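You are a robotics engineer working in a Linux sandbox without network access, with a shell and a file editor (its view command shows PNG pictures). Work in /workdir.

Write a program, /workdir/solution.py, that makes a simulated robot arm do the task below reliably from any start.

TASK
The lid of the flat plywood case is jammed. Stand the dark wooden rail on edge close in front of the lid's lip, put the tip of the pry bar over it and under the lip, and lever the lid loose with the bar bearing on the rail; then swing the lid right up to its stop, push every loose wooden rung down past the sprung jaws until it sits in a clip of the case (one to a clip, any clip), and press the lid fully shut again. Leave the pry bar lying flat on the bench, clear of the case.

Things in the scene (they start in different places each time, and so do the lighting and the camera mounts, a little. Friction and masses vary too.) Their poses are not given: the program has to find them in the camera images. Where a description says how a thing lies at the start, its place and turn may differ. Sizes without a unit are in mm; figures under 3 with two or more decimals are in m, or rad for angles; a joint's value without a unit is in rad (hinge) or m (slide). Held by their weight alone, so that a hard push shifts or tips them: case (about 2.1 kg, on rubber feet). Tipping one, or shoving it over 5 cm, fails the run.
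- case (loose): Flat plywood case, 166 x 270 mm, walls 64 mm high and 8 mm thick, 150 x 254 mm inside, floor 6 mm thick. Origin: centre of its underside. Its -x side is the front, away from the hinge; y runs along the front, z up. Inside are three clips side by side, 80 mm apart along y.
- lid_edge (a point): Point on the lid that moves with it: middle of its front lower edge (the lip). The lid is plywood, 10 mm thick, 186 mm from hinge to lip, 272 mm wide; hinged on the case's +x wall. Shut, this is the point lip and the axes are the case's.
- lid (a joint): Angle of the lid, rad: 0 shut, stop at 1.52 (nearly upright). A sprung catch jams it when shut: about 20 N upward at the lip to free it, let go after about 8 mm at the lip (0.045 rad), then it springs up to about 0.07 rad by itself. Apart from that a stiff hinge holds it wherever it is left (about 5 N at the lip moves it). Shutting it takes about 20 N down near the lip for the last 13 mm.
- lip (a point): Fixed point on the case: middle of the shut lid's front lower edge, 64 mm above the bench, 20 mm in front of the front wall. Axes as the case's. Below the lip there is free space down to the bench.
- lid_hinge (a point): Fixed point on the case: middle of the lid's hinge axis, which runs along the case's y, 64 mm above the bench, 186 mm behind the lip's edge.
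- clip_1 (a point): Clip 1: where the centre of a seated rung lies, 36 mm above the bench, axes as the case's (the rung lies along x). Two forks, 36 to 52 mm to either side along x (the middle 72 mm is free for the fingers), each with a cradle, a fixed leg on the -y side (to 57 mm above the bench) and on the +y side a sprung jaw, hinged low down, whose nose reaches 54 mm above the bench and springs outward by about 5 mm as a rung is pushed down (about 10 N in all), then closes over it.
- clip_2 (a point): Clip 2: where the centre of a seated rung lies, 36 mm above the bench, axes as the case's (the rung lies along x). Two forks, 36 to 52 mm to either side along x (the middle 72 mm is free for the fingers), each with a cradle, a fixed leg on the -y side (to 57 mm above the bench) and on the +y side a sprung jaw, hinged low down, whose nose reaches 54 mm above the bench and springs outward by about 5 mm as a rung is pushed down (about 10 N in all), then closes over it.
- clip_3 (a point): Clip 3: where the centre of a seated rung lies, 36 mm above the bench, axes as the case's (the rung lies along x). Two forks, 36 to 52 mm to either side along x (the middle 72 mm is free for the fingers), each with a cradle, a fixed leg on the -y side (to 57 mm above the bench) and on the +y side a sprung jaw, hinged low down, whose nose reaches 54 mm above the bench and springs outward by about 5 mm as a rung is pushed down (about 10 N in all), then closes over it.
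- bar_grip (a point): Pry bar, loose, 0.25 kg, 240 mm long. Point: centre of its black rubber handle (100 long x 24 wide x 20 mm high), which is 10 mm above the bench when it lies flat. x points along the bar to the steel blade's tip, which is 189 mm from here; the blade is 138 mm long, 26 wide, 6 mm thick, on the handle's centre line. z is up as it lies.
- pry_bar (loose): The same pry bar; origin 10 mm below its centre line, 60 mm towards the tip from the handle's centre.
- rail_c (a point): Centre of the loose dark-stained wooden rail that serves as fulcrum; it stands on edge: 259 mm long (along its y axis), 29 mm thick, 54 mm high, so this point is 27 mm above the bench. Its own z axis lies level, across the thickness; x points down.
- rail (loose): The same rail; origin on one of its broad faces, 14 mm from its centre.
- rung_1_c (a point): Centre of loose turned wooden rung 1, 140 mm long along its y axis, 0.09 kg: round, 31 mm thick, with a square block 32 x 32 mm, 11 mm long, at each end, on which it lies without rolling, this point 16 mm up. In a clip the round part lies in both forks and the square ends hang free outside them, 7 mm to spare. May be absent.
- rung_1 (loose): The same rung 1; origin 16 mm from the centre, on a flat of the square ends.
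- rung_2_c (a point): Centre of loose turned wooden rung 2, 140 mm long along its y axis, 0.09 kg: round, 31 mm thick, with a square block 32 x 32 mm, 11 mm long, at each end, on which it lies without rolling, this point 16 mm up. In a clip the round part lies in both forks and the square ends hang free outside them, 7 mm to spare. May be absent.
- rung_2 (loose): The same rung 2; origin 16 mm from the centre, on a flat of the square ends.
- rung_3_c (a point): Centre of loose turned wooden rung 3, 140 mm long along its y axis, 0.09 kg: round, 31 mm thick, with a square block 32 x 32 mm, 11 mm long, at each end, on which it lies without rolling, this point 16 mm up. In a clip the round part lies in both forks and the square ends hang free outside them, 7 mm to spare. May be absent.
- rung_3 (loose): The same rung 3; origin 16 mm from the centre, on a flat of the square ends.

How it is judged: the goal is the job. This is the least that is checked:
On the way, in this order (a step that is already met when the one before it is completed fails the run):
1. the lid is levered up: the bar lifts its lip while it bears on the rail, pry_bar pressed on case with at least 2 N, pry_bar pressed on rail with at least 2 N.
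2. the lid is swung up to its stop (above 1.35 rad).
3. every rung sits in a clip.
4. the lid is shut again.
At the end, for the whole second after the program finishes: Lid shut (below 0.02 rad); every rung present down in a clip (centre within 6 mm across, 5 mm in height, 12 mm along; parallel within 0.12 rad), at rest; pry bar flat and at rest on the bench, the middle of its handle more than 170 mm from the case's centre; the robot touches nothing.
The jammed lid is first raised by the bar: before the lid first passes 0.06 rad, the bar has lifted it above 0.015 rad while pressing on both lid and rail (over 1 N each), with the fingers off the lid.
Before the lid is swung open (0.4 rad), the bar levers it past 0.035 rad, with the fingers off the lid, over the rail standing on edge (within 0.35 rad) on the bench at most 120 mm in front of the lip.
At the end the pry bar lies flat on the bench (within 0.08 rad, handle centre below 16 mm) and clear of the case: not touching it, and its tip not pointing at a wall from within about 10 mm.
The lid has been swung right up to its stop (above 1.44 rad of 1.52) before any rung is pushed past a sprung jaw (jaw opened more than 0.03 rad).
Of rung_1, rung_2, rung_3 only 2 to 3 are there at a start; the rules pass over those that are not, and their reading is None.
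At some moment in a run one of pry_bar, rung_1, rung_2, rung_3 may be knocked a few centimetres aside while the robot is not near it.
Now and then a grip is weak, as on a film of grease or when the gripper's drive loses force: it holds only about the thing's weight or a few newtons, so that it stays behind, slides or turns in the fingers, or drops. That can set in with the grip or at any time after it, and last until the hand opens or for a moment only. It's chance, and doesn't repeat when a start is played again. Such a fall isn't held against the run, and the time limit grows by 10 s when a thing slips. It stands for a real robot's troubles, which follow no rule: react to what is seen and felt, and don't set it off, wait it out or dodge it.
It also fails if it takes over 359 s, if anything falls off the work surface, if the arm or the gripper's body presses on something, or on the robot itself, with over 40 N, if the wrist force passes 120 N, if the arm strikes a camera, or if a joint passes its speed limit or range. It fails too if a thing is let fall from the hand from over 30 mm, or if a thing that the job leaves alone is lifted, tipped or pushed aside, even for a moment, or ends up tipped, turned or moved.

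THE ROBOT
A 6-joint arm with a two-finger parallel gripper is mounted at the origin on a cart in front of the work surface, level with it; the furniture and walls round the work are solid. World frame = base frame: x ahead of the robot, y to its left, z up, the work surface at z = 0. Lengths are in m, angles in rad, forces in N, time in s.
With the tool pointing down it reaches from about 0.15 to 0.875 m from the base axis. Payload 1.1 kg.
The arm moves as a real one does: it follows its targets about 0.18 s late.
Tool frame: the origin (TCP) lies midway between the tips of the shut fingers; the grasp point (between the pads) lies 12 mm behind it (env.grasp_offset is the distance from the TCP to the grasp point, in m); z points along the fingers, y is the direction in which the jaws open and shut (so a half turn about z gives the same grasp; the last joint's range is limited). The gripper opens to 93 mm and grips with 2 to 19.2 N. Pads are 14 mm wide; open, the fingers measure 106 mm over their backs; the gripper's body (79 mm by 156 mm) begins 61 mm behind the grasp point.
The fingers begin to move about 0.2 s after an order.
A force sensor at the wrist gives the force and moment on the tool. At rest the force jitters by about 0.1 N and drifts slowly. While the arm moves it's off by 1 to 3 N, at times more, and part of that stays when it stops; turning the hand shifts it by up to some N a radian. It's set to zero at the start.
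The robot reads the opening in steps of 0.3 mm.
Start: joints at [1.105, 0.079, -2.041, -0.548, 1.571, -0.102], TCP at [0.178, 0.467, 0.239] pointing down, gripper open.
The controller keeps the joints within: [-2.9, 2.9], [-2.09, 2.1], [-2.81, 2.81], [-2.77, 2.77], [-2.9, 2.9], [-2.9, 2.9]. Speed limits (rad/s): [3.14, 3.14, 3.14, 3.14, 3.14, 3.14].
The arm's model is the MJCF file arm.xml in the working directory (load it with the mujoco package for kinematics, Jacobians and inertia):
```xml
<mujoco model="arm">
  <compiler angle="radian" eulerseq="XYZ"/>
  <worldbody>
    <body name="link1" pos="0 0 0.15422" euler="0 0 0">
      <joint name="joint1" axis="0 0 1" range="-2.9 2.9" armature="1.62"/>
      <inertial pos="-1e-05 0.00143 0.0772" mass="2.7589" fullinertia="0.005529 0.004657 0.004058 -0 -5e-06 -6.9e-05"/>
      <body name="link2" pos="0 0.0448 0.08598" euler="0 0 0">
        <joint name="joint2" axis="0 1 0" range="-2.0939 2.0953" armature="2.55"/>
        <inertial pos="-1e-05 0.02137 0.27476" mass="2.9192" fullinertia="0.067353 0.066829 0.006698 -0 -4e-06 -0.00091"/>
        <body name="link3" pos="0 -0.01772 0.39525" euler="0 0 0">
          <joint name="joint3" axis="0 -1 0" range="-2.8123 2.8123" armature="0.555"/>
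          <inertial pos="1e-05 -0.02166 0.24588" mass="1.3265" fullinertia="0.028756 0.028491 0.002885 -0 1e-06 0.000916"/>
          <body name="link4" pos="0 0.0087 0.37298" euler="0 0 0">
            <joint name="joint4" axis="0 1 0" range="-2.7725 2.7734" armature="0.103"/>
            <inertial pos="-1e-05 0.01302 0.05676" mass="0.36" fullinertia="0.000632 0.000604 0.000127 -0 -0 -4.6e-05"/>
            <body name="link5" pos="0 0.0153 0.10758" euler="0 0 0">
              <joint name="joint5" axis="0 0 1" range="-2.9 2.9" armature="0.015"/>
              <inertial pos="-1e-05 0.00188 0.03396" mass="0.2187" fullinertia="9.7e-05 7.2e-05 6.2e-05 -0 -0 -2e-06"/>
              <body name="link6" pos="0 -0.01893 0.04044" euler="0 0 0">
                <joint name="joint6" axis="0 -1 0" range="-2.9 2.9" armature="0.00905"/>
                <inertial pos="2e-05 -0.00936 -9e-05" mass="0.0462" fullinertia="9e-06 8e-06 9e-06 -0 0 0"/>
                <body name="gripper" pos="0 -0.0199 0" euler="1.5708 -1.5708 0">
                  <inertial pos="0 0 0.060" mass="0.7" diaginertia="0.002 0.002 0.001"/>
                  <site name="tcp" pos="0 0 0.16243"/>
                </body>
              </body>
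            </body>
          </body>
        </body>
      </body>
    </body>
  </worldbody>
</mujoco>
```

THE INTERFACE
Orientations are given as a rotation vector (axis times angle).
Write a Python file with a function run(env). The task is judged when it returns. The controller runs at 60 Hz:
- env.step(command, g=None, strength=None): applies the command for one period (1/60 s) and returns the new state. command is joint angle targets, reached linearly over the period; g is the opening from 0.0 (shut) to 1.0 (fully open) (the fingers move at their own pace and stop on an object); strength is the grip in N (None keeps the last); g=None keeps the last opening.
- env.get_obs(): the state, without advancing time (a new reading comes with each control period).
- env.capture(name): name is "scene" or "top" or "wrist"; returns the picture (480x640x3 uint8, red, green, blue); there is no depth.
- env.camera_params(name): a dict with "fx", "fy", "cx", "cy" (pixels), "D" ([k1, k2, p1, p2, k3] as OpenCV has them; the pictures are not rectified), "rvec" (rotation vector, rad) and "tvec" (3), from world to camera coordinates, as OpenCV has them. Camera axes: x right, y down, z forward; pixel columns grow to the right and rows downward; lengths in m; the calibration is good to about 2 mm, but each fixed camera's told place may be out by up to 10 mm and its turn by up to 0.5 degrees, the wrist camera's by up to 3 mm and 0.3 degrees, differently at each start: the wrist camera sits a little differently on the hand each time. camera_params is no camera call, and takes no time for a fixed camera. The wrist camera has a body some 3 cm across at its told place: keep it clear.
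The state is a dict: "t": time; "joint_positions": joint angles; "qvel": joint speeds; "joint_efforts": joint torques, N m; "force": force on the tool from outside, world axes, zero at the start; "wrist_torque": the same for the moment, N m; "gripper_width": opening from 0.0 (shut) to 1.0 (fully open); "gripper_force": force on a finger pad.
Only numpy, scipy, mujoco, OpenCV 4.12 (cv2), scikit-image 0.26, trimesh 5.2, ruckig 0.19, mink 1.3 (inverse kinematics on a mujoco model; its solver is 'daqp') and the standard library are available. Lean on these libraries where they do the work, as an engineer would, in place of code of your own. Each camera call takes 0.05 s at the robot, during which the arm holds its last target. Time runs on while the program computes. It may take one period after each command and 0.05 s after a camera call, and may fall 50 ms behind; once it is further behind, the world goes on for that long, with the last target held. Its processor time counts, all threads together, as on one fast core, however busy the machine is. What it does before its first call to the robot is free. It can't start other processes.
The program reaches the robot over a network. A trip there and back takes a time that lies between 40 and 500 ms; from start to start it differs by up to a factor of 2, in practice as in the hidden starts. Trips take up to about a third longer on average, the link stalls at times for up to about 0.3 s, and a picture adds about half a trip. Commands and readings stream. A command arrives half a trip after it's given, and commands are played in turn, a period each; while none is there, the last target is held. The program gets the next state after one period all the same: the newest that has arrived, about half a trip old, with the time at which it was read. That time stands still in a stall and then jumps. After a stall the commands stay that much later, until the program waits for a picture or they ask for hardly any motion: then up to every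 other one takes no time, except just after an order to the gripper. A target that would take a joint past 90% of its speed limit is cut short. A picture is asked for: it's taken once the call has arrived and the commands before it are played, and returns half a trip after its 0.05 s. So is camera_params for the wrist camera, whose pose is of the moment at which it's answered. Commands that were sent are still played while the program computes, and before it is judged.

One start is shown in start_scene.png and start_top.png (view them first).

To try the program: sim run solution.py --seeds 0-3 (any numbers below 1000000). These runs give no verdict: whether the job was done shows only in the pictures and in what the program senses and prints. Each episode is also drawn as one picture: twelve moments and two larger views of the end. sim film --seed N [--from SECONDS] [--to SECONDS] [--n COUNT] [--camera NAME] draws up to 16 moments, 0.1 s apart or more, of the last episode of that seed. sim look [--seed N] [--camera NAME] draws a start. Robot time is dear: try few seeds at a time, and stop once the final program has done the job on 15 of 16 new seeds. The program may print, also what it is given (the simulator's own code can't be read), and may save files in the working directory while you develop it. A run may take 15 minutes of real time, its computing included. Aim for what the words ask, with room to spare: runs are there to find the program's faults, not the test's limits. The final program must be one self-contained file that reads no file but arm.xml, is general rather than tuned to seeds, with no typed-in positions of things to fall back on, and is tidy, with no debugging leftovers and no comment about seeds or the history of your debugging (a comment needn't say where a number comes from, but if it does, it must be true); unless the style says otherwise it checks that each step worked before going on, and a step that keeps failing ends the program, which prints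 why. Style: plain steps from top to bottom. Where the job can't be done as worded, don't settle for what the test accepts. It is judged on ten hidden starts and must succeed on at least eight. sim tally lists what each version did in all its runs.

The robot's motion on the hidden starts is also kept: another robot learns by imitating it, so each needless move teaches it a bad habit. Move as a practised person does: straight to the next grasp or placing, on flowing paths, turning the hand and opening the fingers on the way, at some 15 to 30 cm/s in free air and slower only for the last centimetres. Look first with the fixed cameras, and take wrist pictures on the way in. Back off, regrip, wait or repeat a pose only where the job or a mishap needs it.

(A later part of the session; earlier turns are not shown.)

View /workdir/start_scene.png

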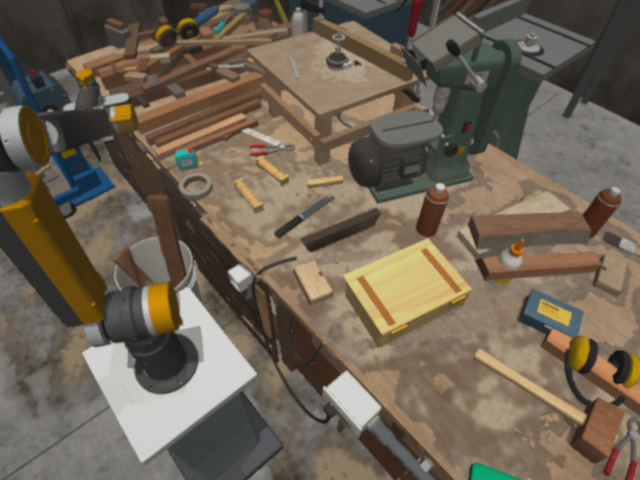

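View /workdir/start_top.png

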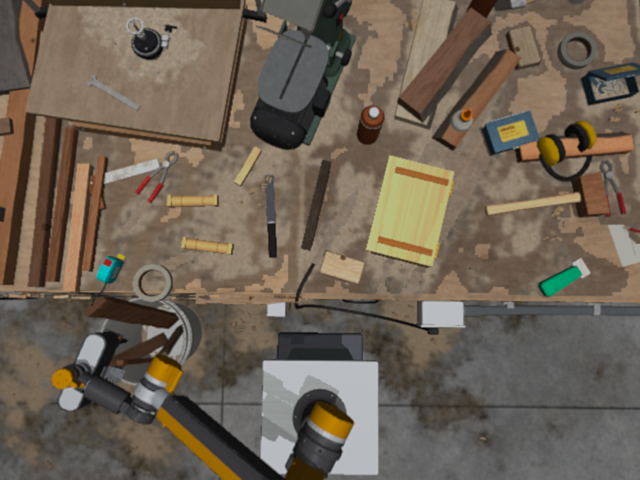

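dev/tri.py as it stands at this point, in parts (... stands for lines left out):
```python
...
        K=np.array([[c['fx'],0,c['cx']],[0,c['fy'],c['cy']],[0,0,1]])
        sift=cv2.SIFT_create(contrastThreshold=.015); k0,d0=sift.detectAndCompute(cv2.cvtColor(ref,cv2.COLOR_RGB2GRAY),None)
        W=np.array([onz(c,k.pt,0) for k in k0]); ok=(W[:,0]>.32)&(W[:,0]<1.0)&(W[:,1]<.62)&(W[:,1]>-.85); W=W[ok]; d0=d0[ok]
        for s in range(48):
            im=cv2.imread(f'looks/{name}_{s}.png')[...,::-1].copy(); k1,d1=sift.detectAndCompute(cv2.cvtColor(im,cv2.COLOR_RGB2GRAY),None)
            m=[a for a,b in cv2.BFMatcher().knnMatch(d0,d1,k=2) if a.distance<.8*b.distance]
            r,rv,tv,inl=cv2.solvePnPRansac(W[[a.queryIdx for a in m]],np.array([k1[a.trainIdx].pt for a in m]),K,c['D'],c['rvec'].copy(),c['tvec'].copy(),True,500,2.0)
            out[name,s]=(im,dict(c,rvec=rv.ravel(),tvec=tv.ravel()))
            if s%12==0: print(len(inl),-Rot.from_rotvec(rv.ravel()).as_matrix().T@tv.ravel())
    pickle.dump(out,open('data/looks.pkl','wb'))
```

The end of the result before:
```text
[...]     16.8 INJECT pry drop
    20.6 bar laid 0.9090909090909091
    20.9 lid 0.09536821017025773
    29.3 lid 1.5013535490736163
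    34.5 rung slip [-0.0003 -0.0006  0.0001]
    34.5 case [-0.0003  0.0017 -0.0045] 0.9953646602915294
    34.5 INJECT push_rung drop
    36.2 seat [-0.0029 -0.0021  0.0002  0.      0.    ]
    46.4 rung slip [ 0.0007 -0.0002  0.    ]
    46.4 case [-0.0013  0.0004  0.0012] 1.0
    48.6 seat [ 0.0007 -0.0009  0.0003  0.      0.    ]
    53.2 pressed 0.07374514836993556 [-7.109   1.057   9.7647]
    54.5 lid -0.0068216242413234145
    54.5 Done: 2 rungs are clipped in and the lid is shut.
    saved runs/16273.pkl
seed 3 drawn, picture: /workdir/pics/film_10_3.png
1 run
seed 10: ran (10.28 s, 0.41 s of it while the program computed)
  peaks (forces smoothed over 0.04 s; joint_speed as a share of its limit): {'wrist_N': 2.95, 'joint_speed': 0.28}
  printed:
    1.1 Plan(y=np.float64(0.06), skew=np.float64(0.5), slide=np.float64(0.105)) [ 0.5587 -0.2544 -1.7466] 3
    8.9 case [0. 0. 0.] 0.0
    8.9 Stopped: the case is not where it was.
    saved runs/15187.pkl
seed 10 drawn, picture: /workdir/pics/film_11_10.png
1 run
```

```bash
cd /workdir; python dev/plot.py 16753 36 67; python dev/show.py 16753 11 9; cp m.png m0.png; cp plot.png plot0.png; python dev/plot.py 16273 14 38; python dev/show.py 15187 3 2
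```

View /workdir/m0.png

View /workdir/plot0.png

View /workdir/plot.png

View /workdir/pics/film_11_10.png

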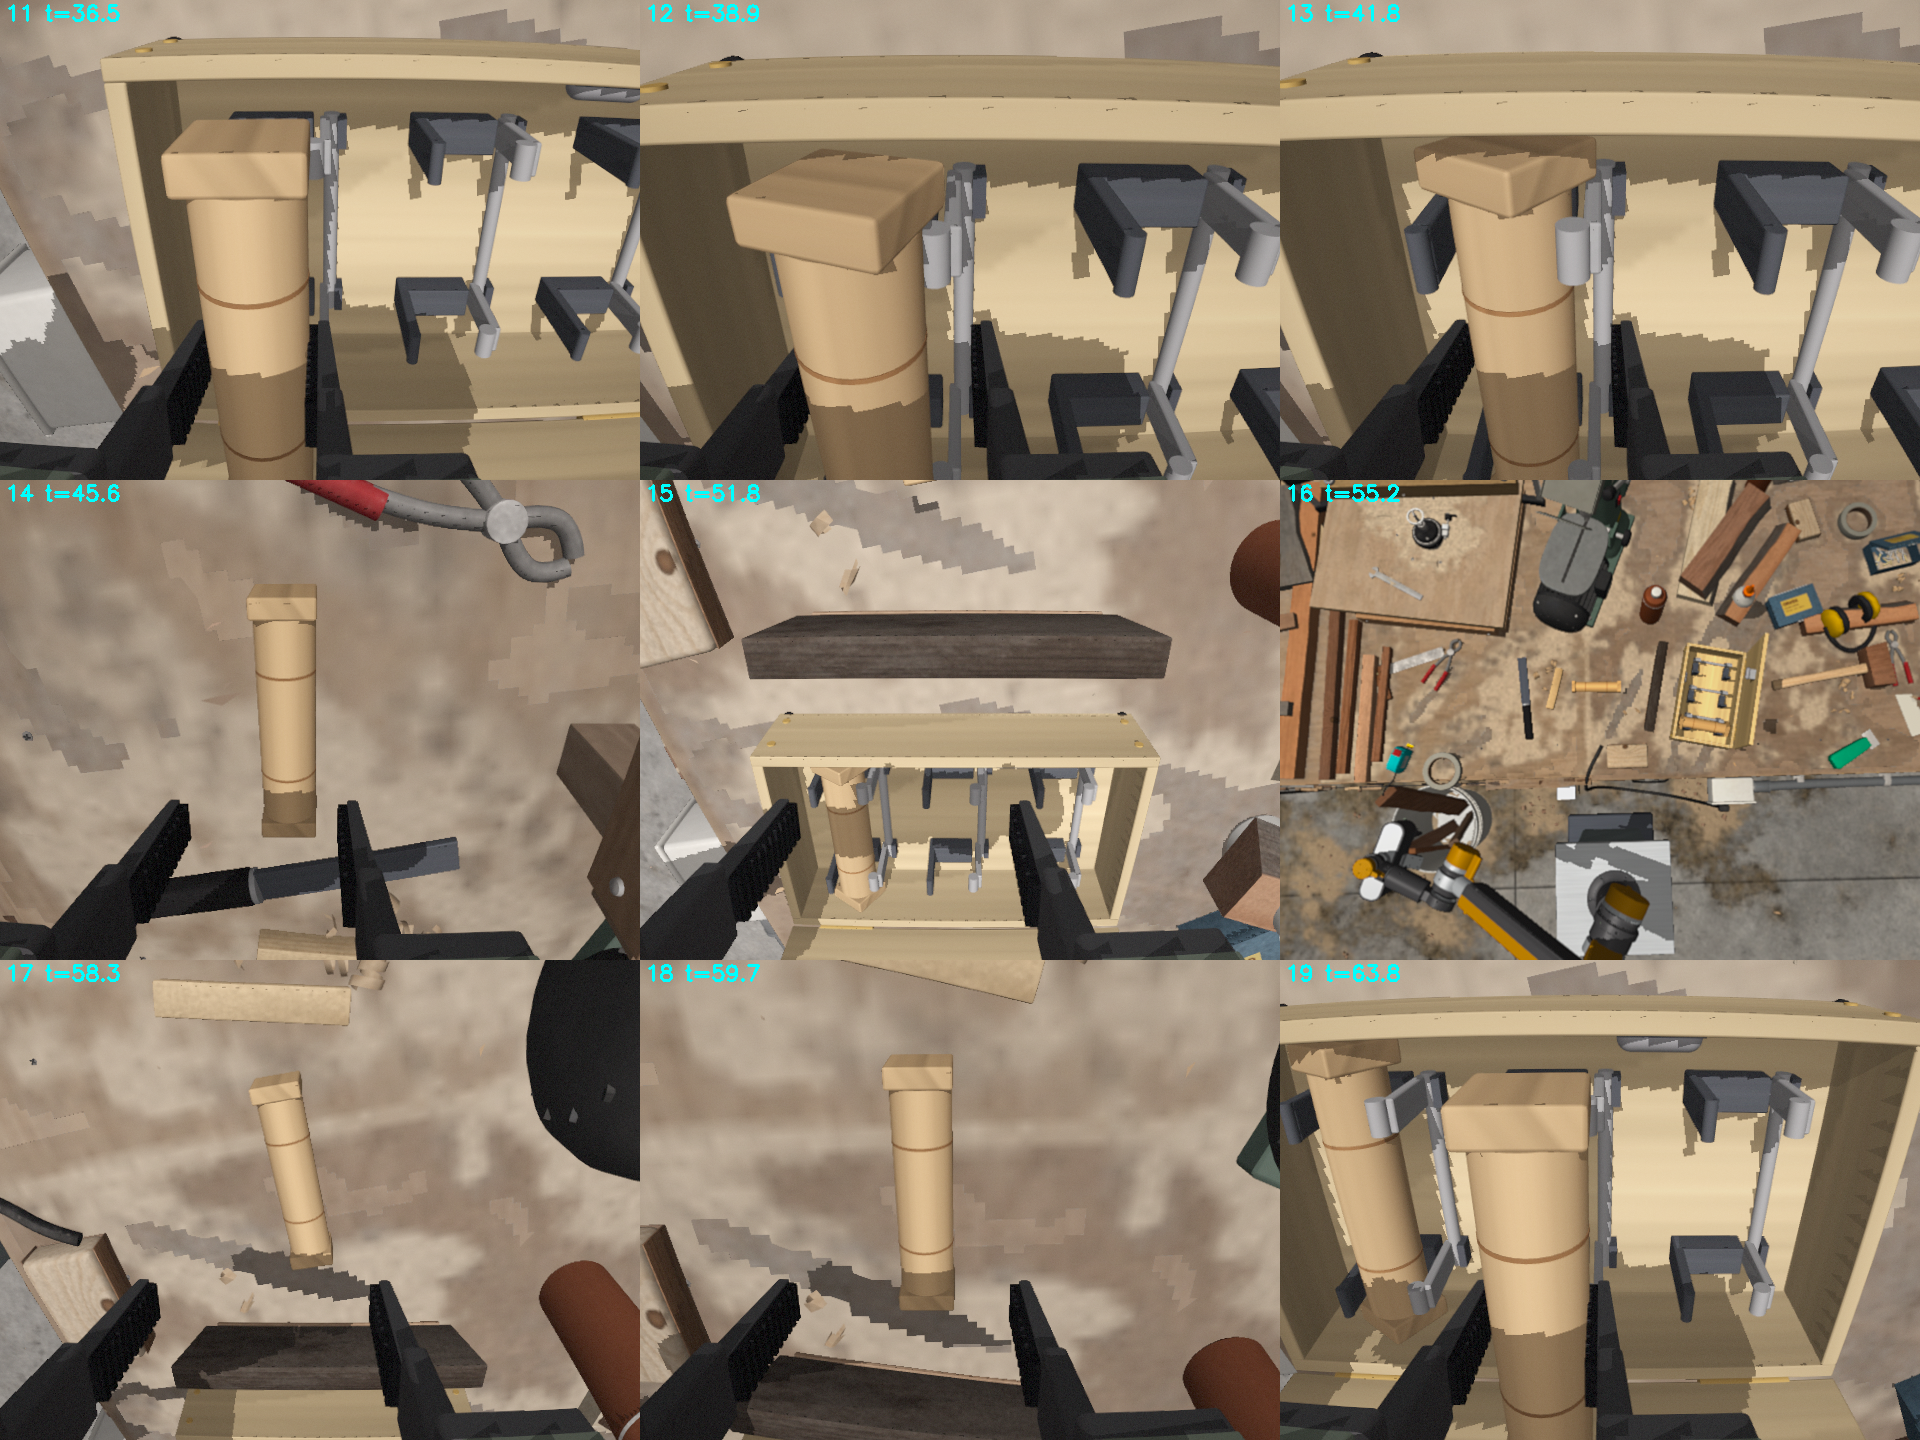

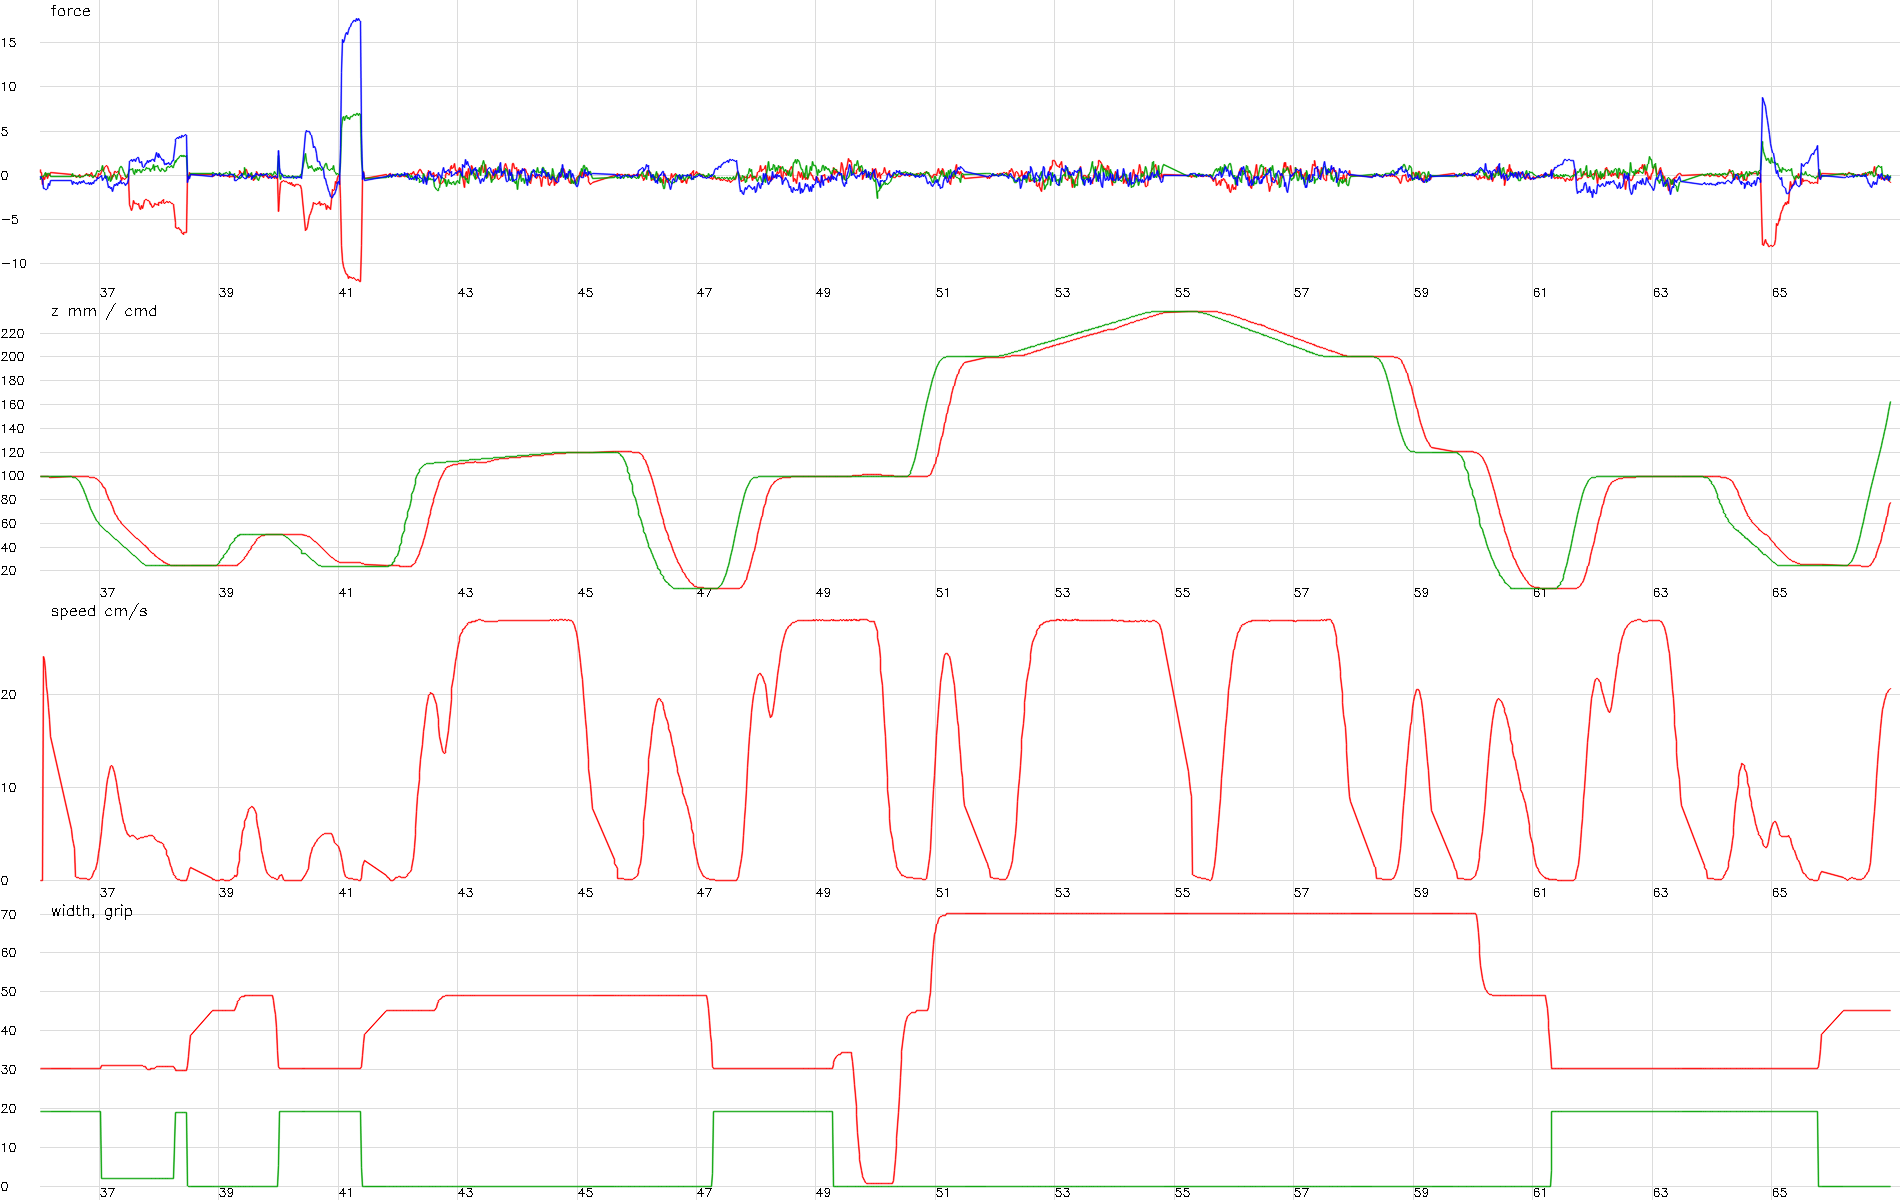

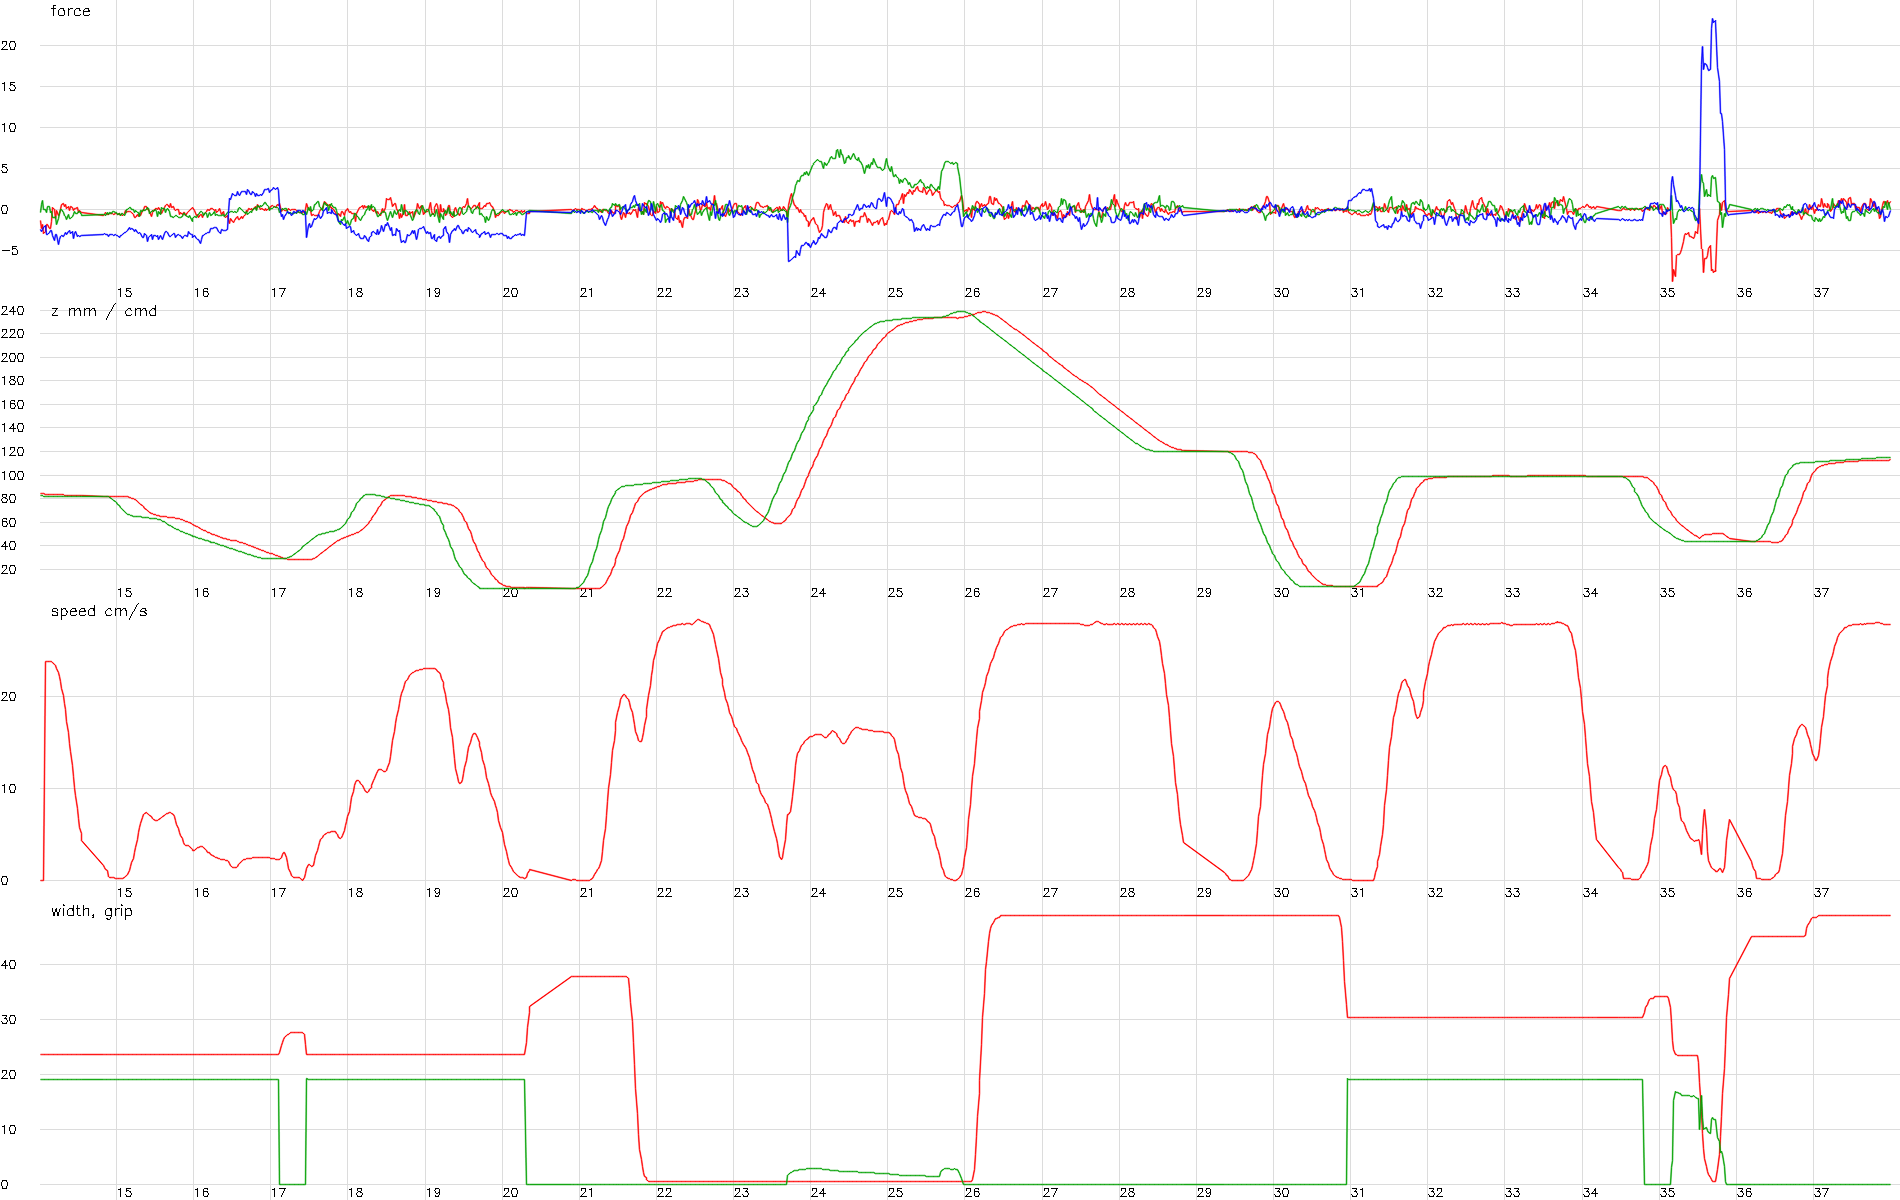

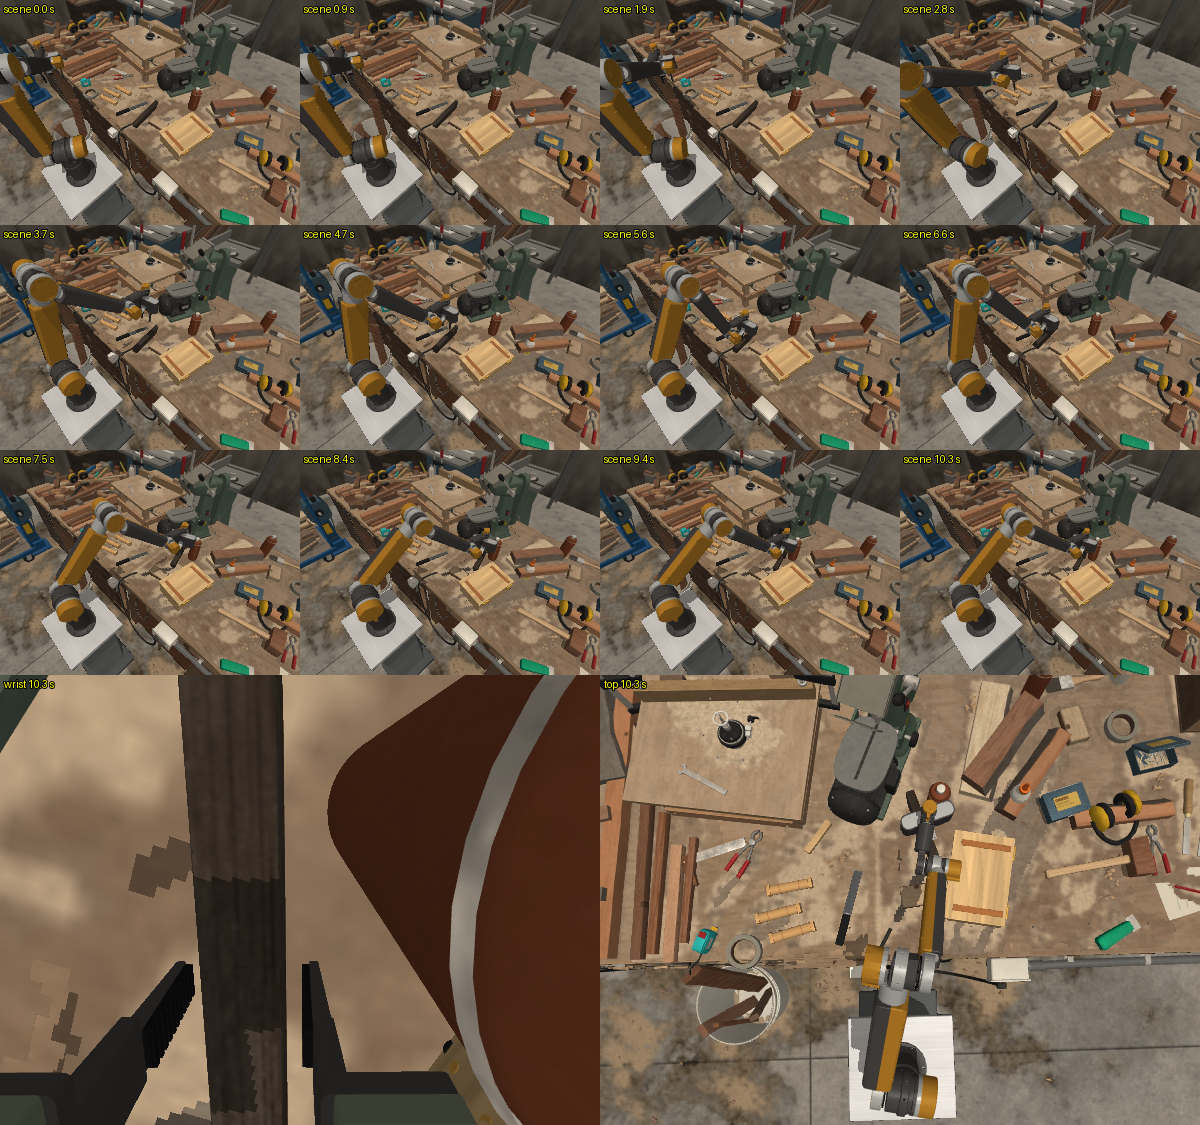

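```bash
cd /workdir; python - <<'E'
s=open('/workdir/solution.py').read()
def rep(a,b,n=1):
    global s
    assert s.count(a)>=1,a
    s=s.replace(a,b)
def between(a,b,new):
    global s
    i=s.index(a); j=s.index(b,i); s=s[:i]+new+s[j:]
rep('box((-0.049, 0.047), (-0.012, 0.012), (0.013, 0.018))','box((-0.049, 0.045), (-0.012, 0.012), (0.013, 0.018))')
between('    def see_case','    def pry_frame','''    def see_case(self, view, angle):
        """Refine the case's pose from a wrist picture. Tells whether the picture shows it."""
        for reach in (0.012, 0.03):
            case, agreement = fit(view, placed(case_shape(angle)), self.case, reach)
            print('case', case - self.case, agreement)
            if agreement > 0.7:
                self.case = case
                return True
        return False

''')
rep('''            bench.see_case(view, LID_STOP)
''','''            if not bench.see_case(view, LID_STOP):
                raise Failure("the open case is not where it was")
''')
rep('''            if holding and not self.holds(holding):
''','''            if holding and not self.holds(holding):
                self.lost_at = self.hand
''')
rep('''        self.opening = FULL_OPENING
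        self.camera''','''        self.opening, self.lost_at = FULL_OPENING, None
        self.camera''')
rep('''        self.opening = 0.0
        self.wait(2.0''','''        self.opening, self.lost_at = 0.0, None
        self.wait(2.0''')
rep('''    place = robot.hand
''','''    place = robot.hand if robot.lost_at is None else robot.lost_at
''')
rep('''holding=shape, limit=12.0, settle=0.15)
    if not arrived and robot.holds(shape) and robot.hand[2] > 0.03:
        raise Failure("something is in the way of laying a thing down")
''','''holding=shape, limit=15.0, settle=0.15)
''')
between('def stand_rail','# ---------------------------------------------------------------- step 2','''def stand_rail(robot, bench):
    # A rail that goes past the end of the lip is held off its middle, so that the hand keeps away from the tall things there.
    out = local(bench.case, [*bench.rail_place()[:2], 0])[1]
    along = np.clip(np.clip(out, -0.09, 0.09) - out, -0.04, 0.04) * np.sin(bench.rail_place()[2] - bench.case[2])

    def hand(pose, lift=0.0):
        return grasp_of(RAIL, beside(pose, along, 0), lift)

    for attempt in range(TRIES):
        rail, view = come_over(robot, RAIL, bench.rail, rise(robot, 0.1))
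        if rail is None:
            raise Failure("the rail is not standing where it was")
        if attempt == 0:
            robot.camera_shifts["top"][:2] = (rail - bench.rail)[:2]
            bench.shift((rail - bench.rail)[:2])
        bench.rail, place = rail, bench.rail_place()
        if attempt > 0 and stands_right(bench):
            bench.see_case(view, 0.0)
            return
        carried = False
        if take(robot, RAIL, hand(rail)):
            route, lift = rail_route(bench.room, rail, place)
            carried = robot.go(Leg(hand(rail, lift), blend=0.007), Leg([hand(pose, lift) for pose in route], blend=0.015),
                               Leg(hand(place), SLOW), holding=RAIL, limit=12.0, settle=0.3)
            bench.rail = beside(pose_of(RAIL, robot.hand if robot.lost_at is None else robot.lost_at), -along, 0)
        robot.release(RAIL)
        if carried:
            view = robot.look_close(0.0)
            bench.rail, agreement = fit(view, placed(RAIL), place)
            print('rail', bench.rail - place, agreement)
            if agreement > 0.6 and stands_right(bench):
                bench.see_case(view, 0.0)
                return
    raise Failure("the rail cannot be stood in front of the lip")


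''')
open('/workdir/solution.py','w').write(s)
E
(for s in $(seq 48 127); do for c in top scene; do f=$(sim look --seed $s --camera $c | sed 's/picture: //'); mv $f looks/${c}_$s.png; done; done); sed -i 's/for s in range(48):/for s in range(128):/' dev/tri.py; python dev/tri.py >/dev/null
cat > dev/t15.py <<'E'
from lib import *
L=pickle.load(open('data/looks.pkl','rb'))
def mk(k): im,c=L[k]; return View(im,c,*camera_pose(c))
tiles=[]; T=[]; Fa=[]
fo=solution.find_offcut
def f2(*a):
    global off; off=fo(*a); return off
solution.find_offcut=f2
for s in range(128):
    top=mk(('top',s)); fits=sorted([fit(top,placed(RUNG),p) for p in search(top,RUNG,*SEARCHED,HALF_TURN,6)],key=lambda r:-r[1]); keep=[]
    for p,a in fits:
        if all((np.abs(local(o,[*p[:2],0])[:2])>[.13,.025]).any() for o,_ in keep): keep.append((p,a))
    ag=[a for _,a in keep]; T+= [(round(a,2),s) for a in ag if a>.8]; Fa+=[(round(a,2),s) for a in ag if a<=.8]
    try:
        b=Bench(top,mk(('scene',s))); r,l=rail_route(b.room,b.rail,b.rail_place())
        if b.plan.skew!=0 or abs(b.plan.y)>0 or len(b.rungs)!=sum(a>.8 for a in ag): print(s,len(b.rungs),np.array(b.plan),l,b.rail_place())
    except Failure as e: print(s,e); continue
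    if s>=48:
        im=top.image[...,::-1].copy()
        for sh,p,c in [(RAIL,b.rail_place(),(0,255,0)),(OFFCUT,off,(0,0,255)),(BAR,b.bar,(0,255,255)),(BAR,beside(b.pry_frame(),BITE-BAR_TIP,0),(0,255,0))]+[(RUNG,p,(255,0,0)) for p in b.rungs]: draw(top,placed(sh)(p),im,c)
        im=im[120:320,140:490].copy(); cv2.putText(im,str(s),(5,20),0,.6,(255,255,0),2); tiles.append(im)
print(sorted(T)[:8],sorted(Fa)[-8:])
tile(tiles[:40],5,'m0.png'); tile(tiles[40:],5,'m1.png')
E
python dev/t15.py
```

View /workdir/m0.png

View /workdir/m1.png

```text
10 3 [0.05  0.5   0.105] 0.045 [ 0.7039 -0.0747  0.3273]
19 2 [-0.1  0.1  0.1] 0.01 [ 0.6013 -0.0624 -0.117 ]
44 3 [0.04  0.    0.075] 0.01 [ 0.5736 -0.042   0.2376]
53 3 [0.04 0.   0.1 ] 0.01 [ 0.5961 -0.0478  0.2179]
54 3 [0.02 0.   0.1 ] 0.045 [ 0.6021 -0.0671  0.0385]
60 3 [ 0.02  0.   -0.02] 0.01 [ 0.4622 -0.1111  0.2437]
63 3 [-0.01  0.    0.01] 0.01 [ 0.579  -0.0585  0.0049]
64 2 [0. 0. 0.] 0.01 [ 0.5741 -0.1157 -0.0888]
68 2 [-0.02  0.    0.02] 0.01 [ 0.5721 -0.0092  0.0656]
70 2 [0.03  0.    0.105] 0.01 [ 0.5808 -0.0267  0.235 ]
71 3 [0.01 0.   0.1 ] 0.01 [ 0.5952 -0.0614  0.067 ]
88 2 [0.  0.1 0. ] 0.045 [ 0.4702 -0.0813  0.1965]
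108 3 [0.08  0.2   0.095] 0.045 [ 0.6893 -0.0664  0.1255]
111 2 [-0.1  -0.3  -0.08] 0.045 [ 0.2993 -0.1081 -0.2226]
114 3 [0.04  0.1   0.105] 0.045 [ 0.6963 -0.0723  0.2046]
[(np.float64(0.81), 64), (np.float64(0.89), 35), (np.float64(0.91), 92), (np.float64(0.92), 14), (np.float64(0.92), 35), (np.float64(0.92), 55), (np.float64(0.94), 18), (np.float64(0.94), 19)] [(np.float64(0.48), 62), (np.float64(0.48), 90), (np.float64(0.48), 106), (np.float64(0.5), 6), (np.float64(0.5), 21), (np.float64(0.5), 110), (np.float64(0.51), 27), (np.float64(0.61), 62)]
```

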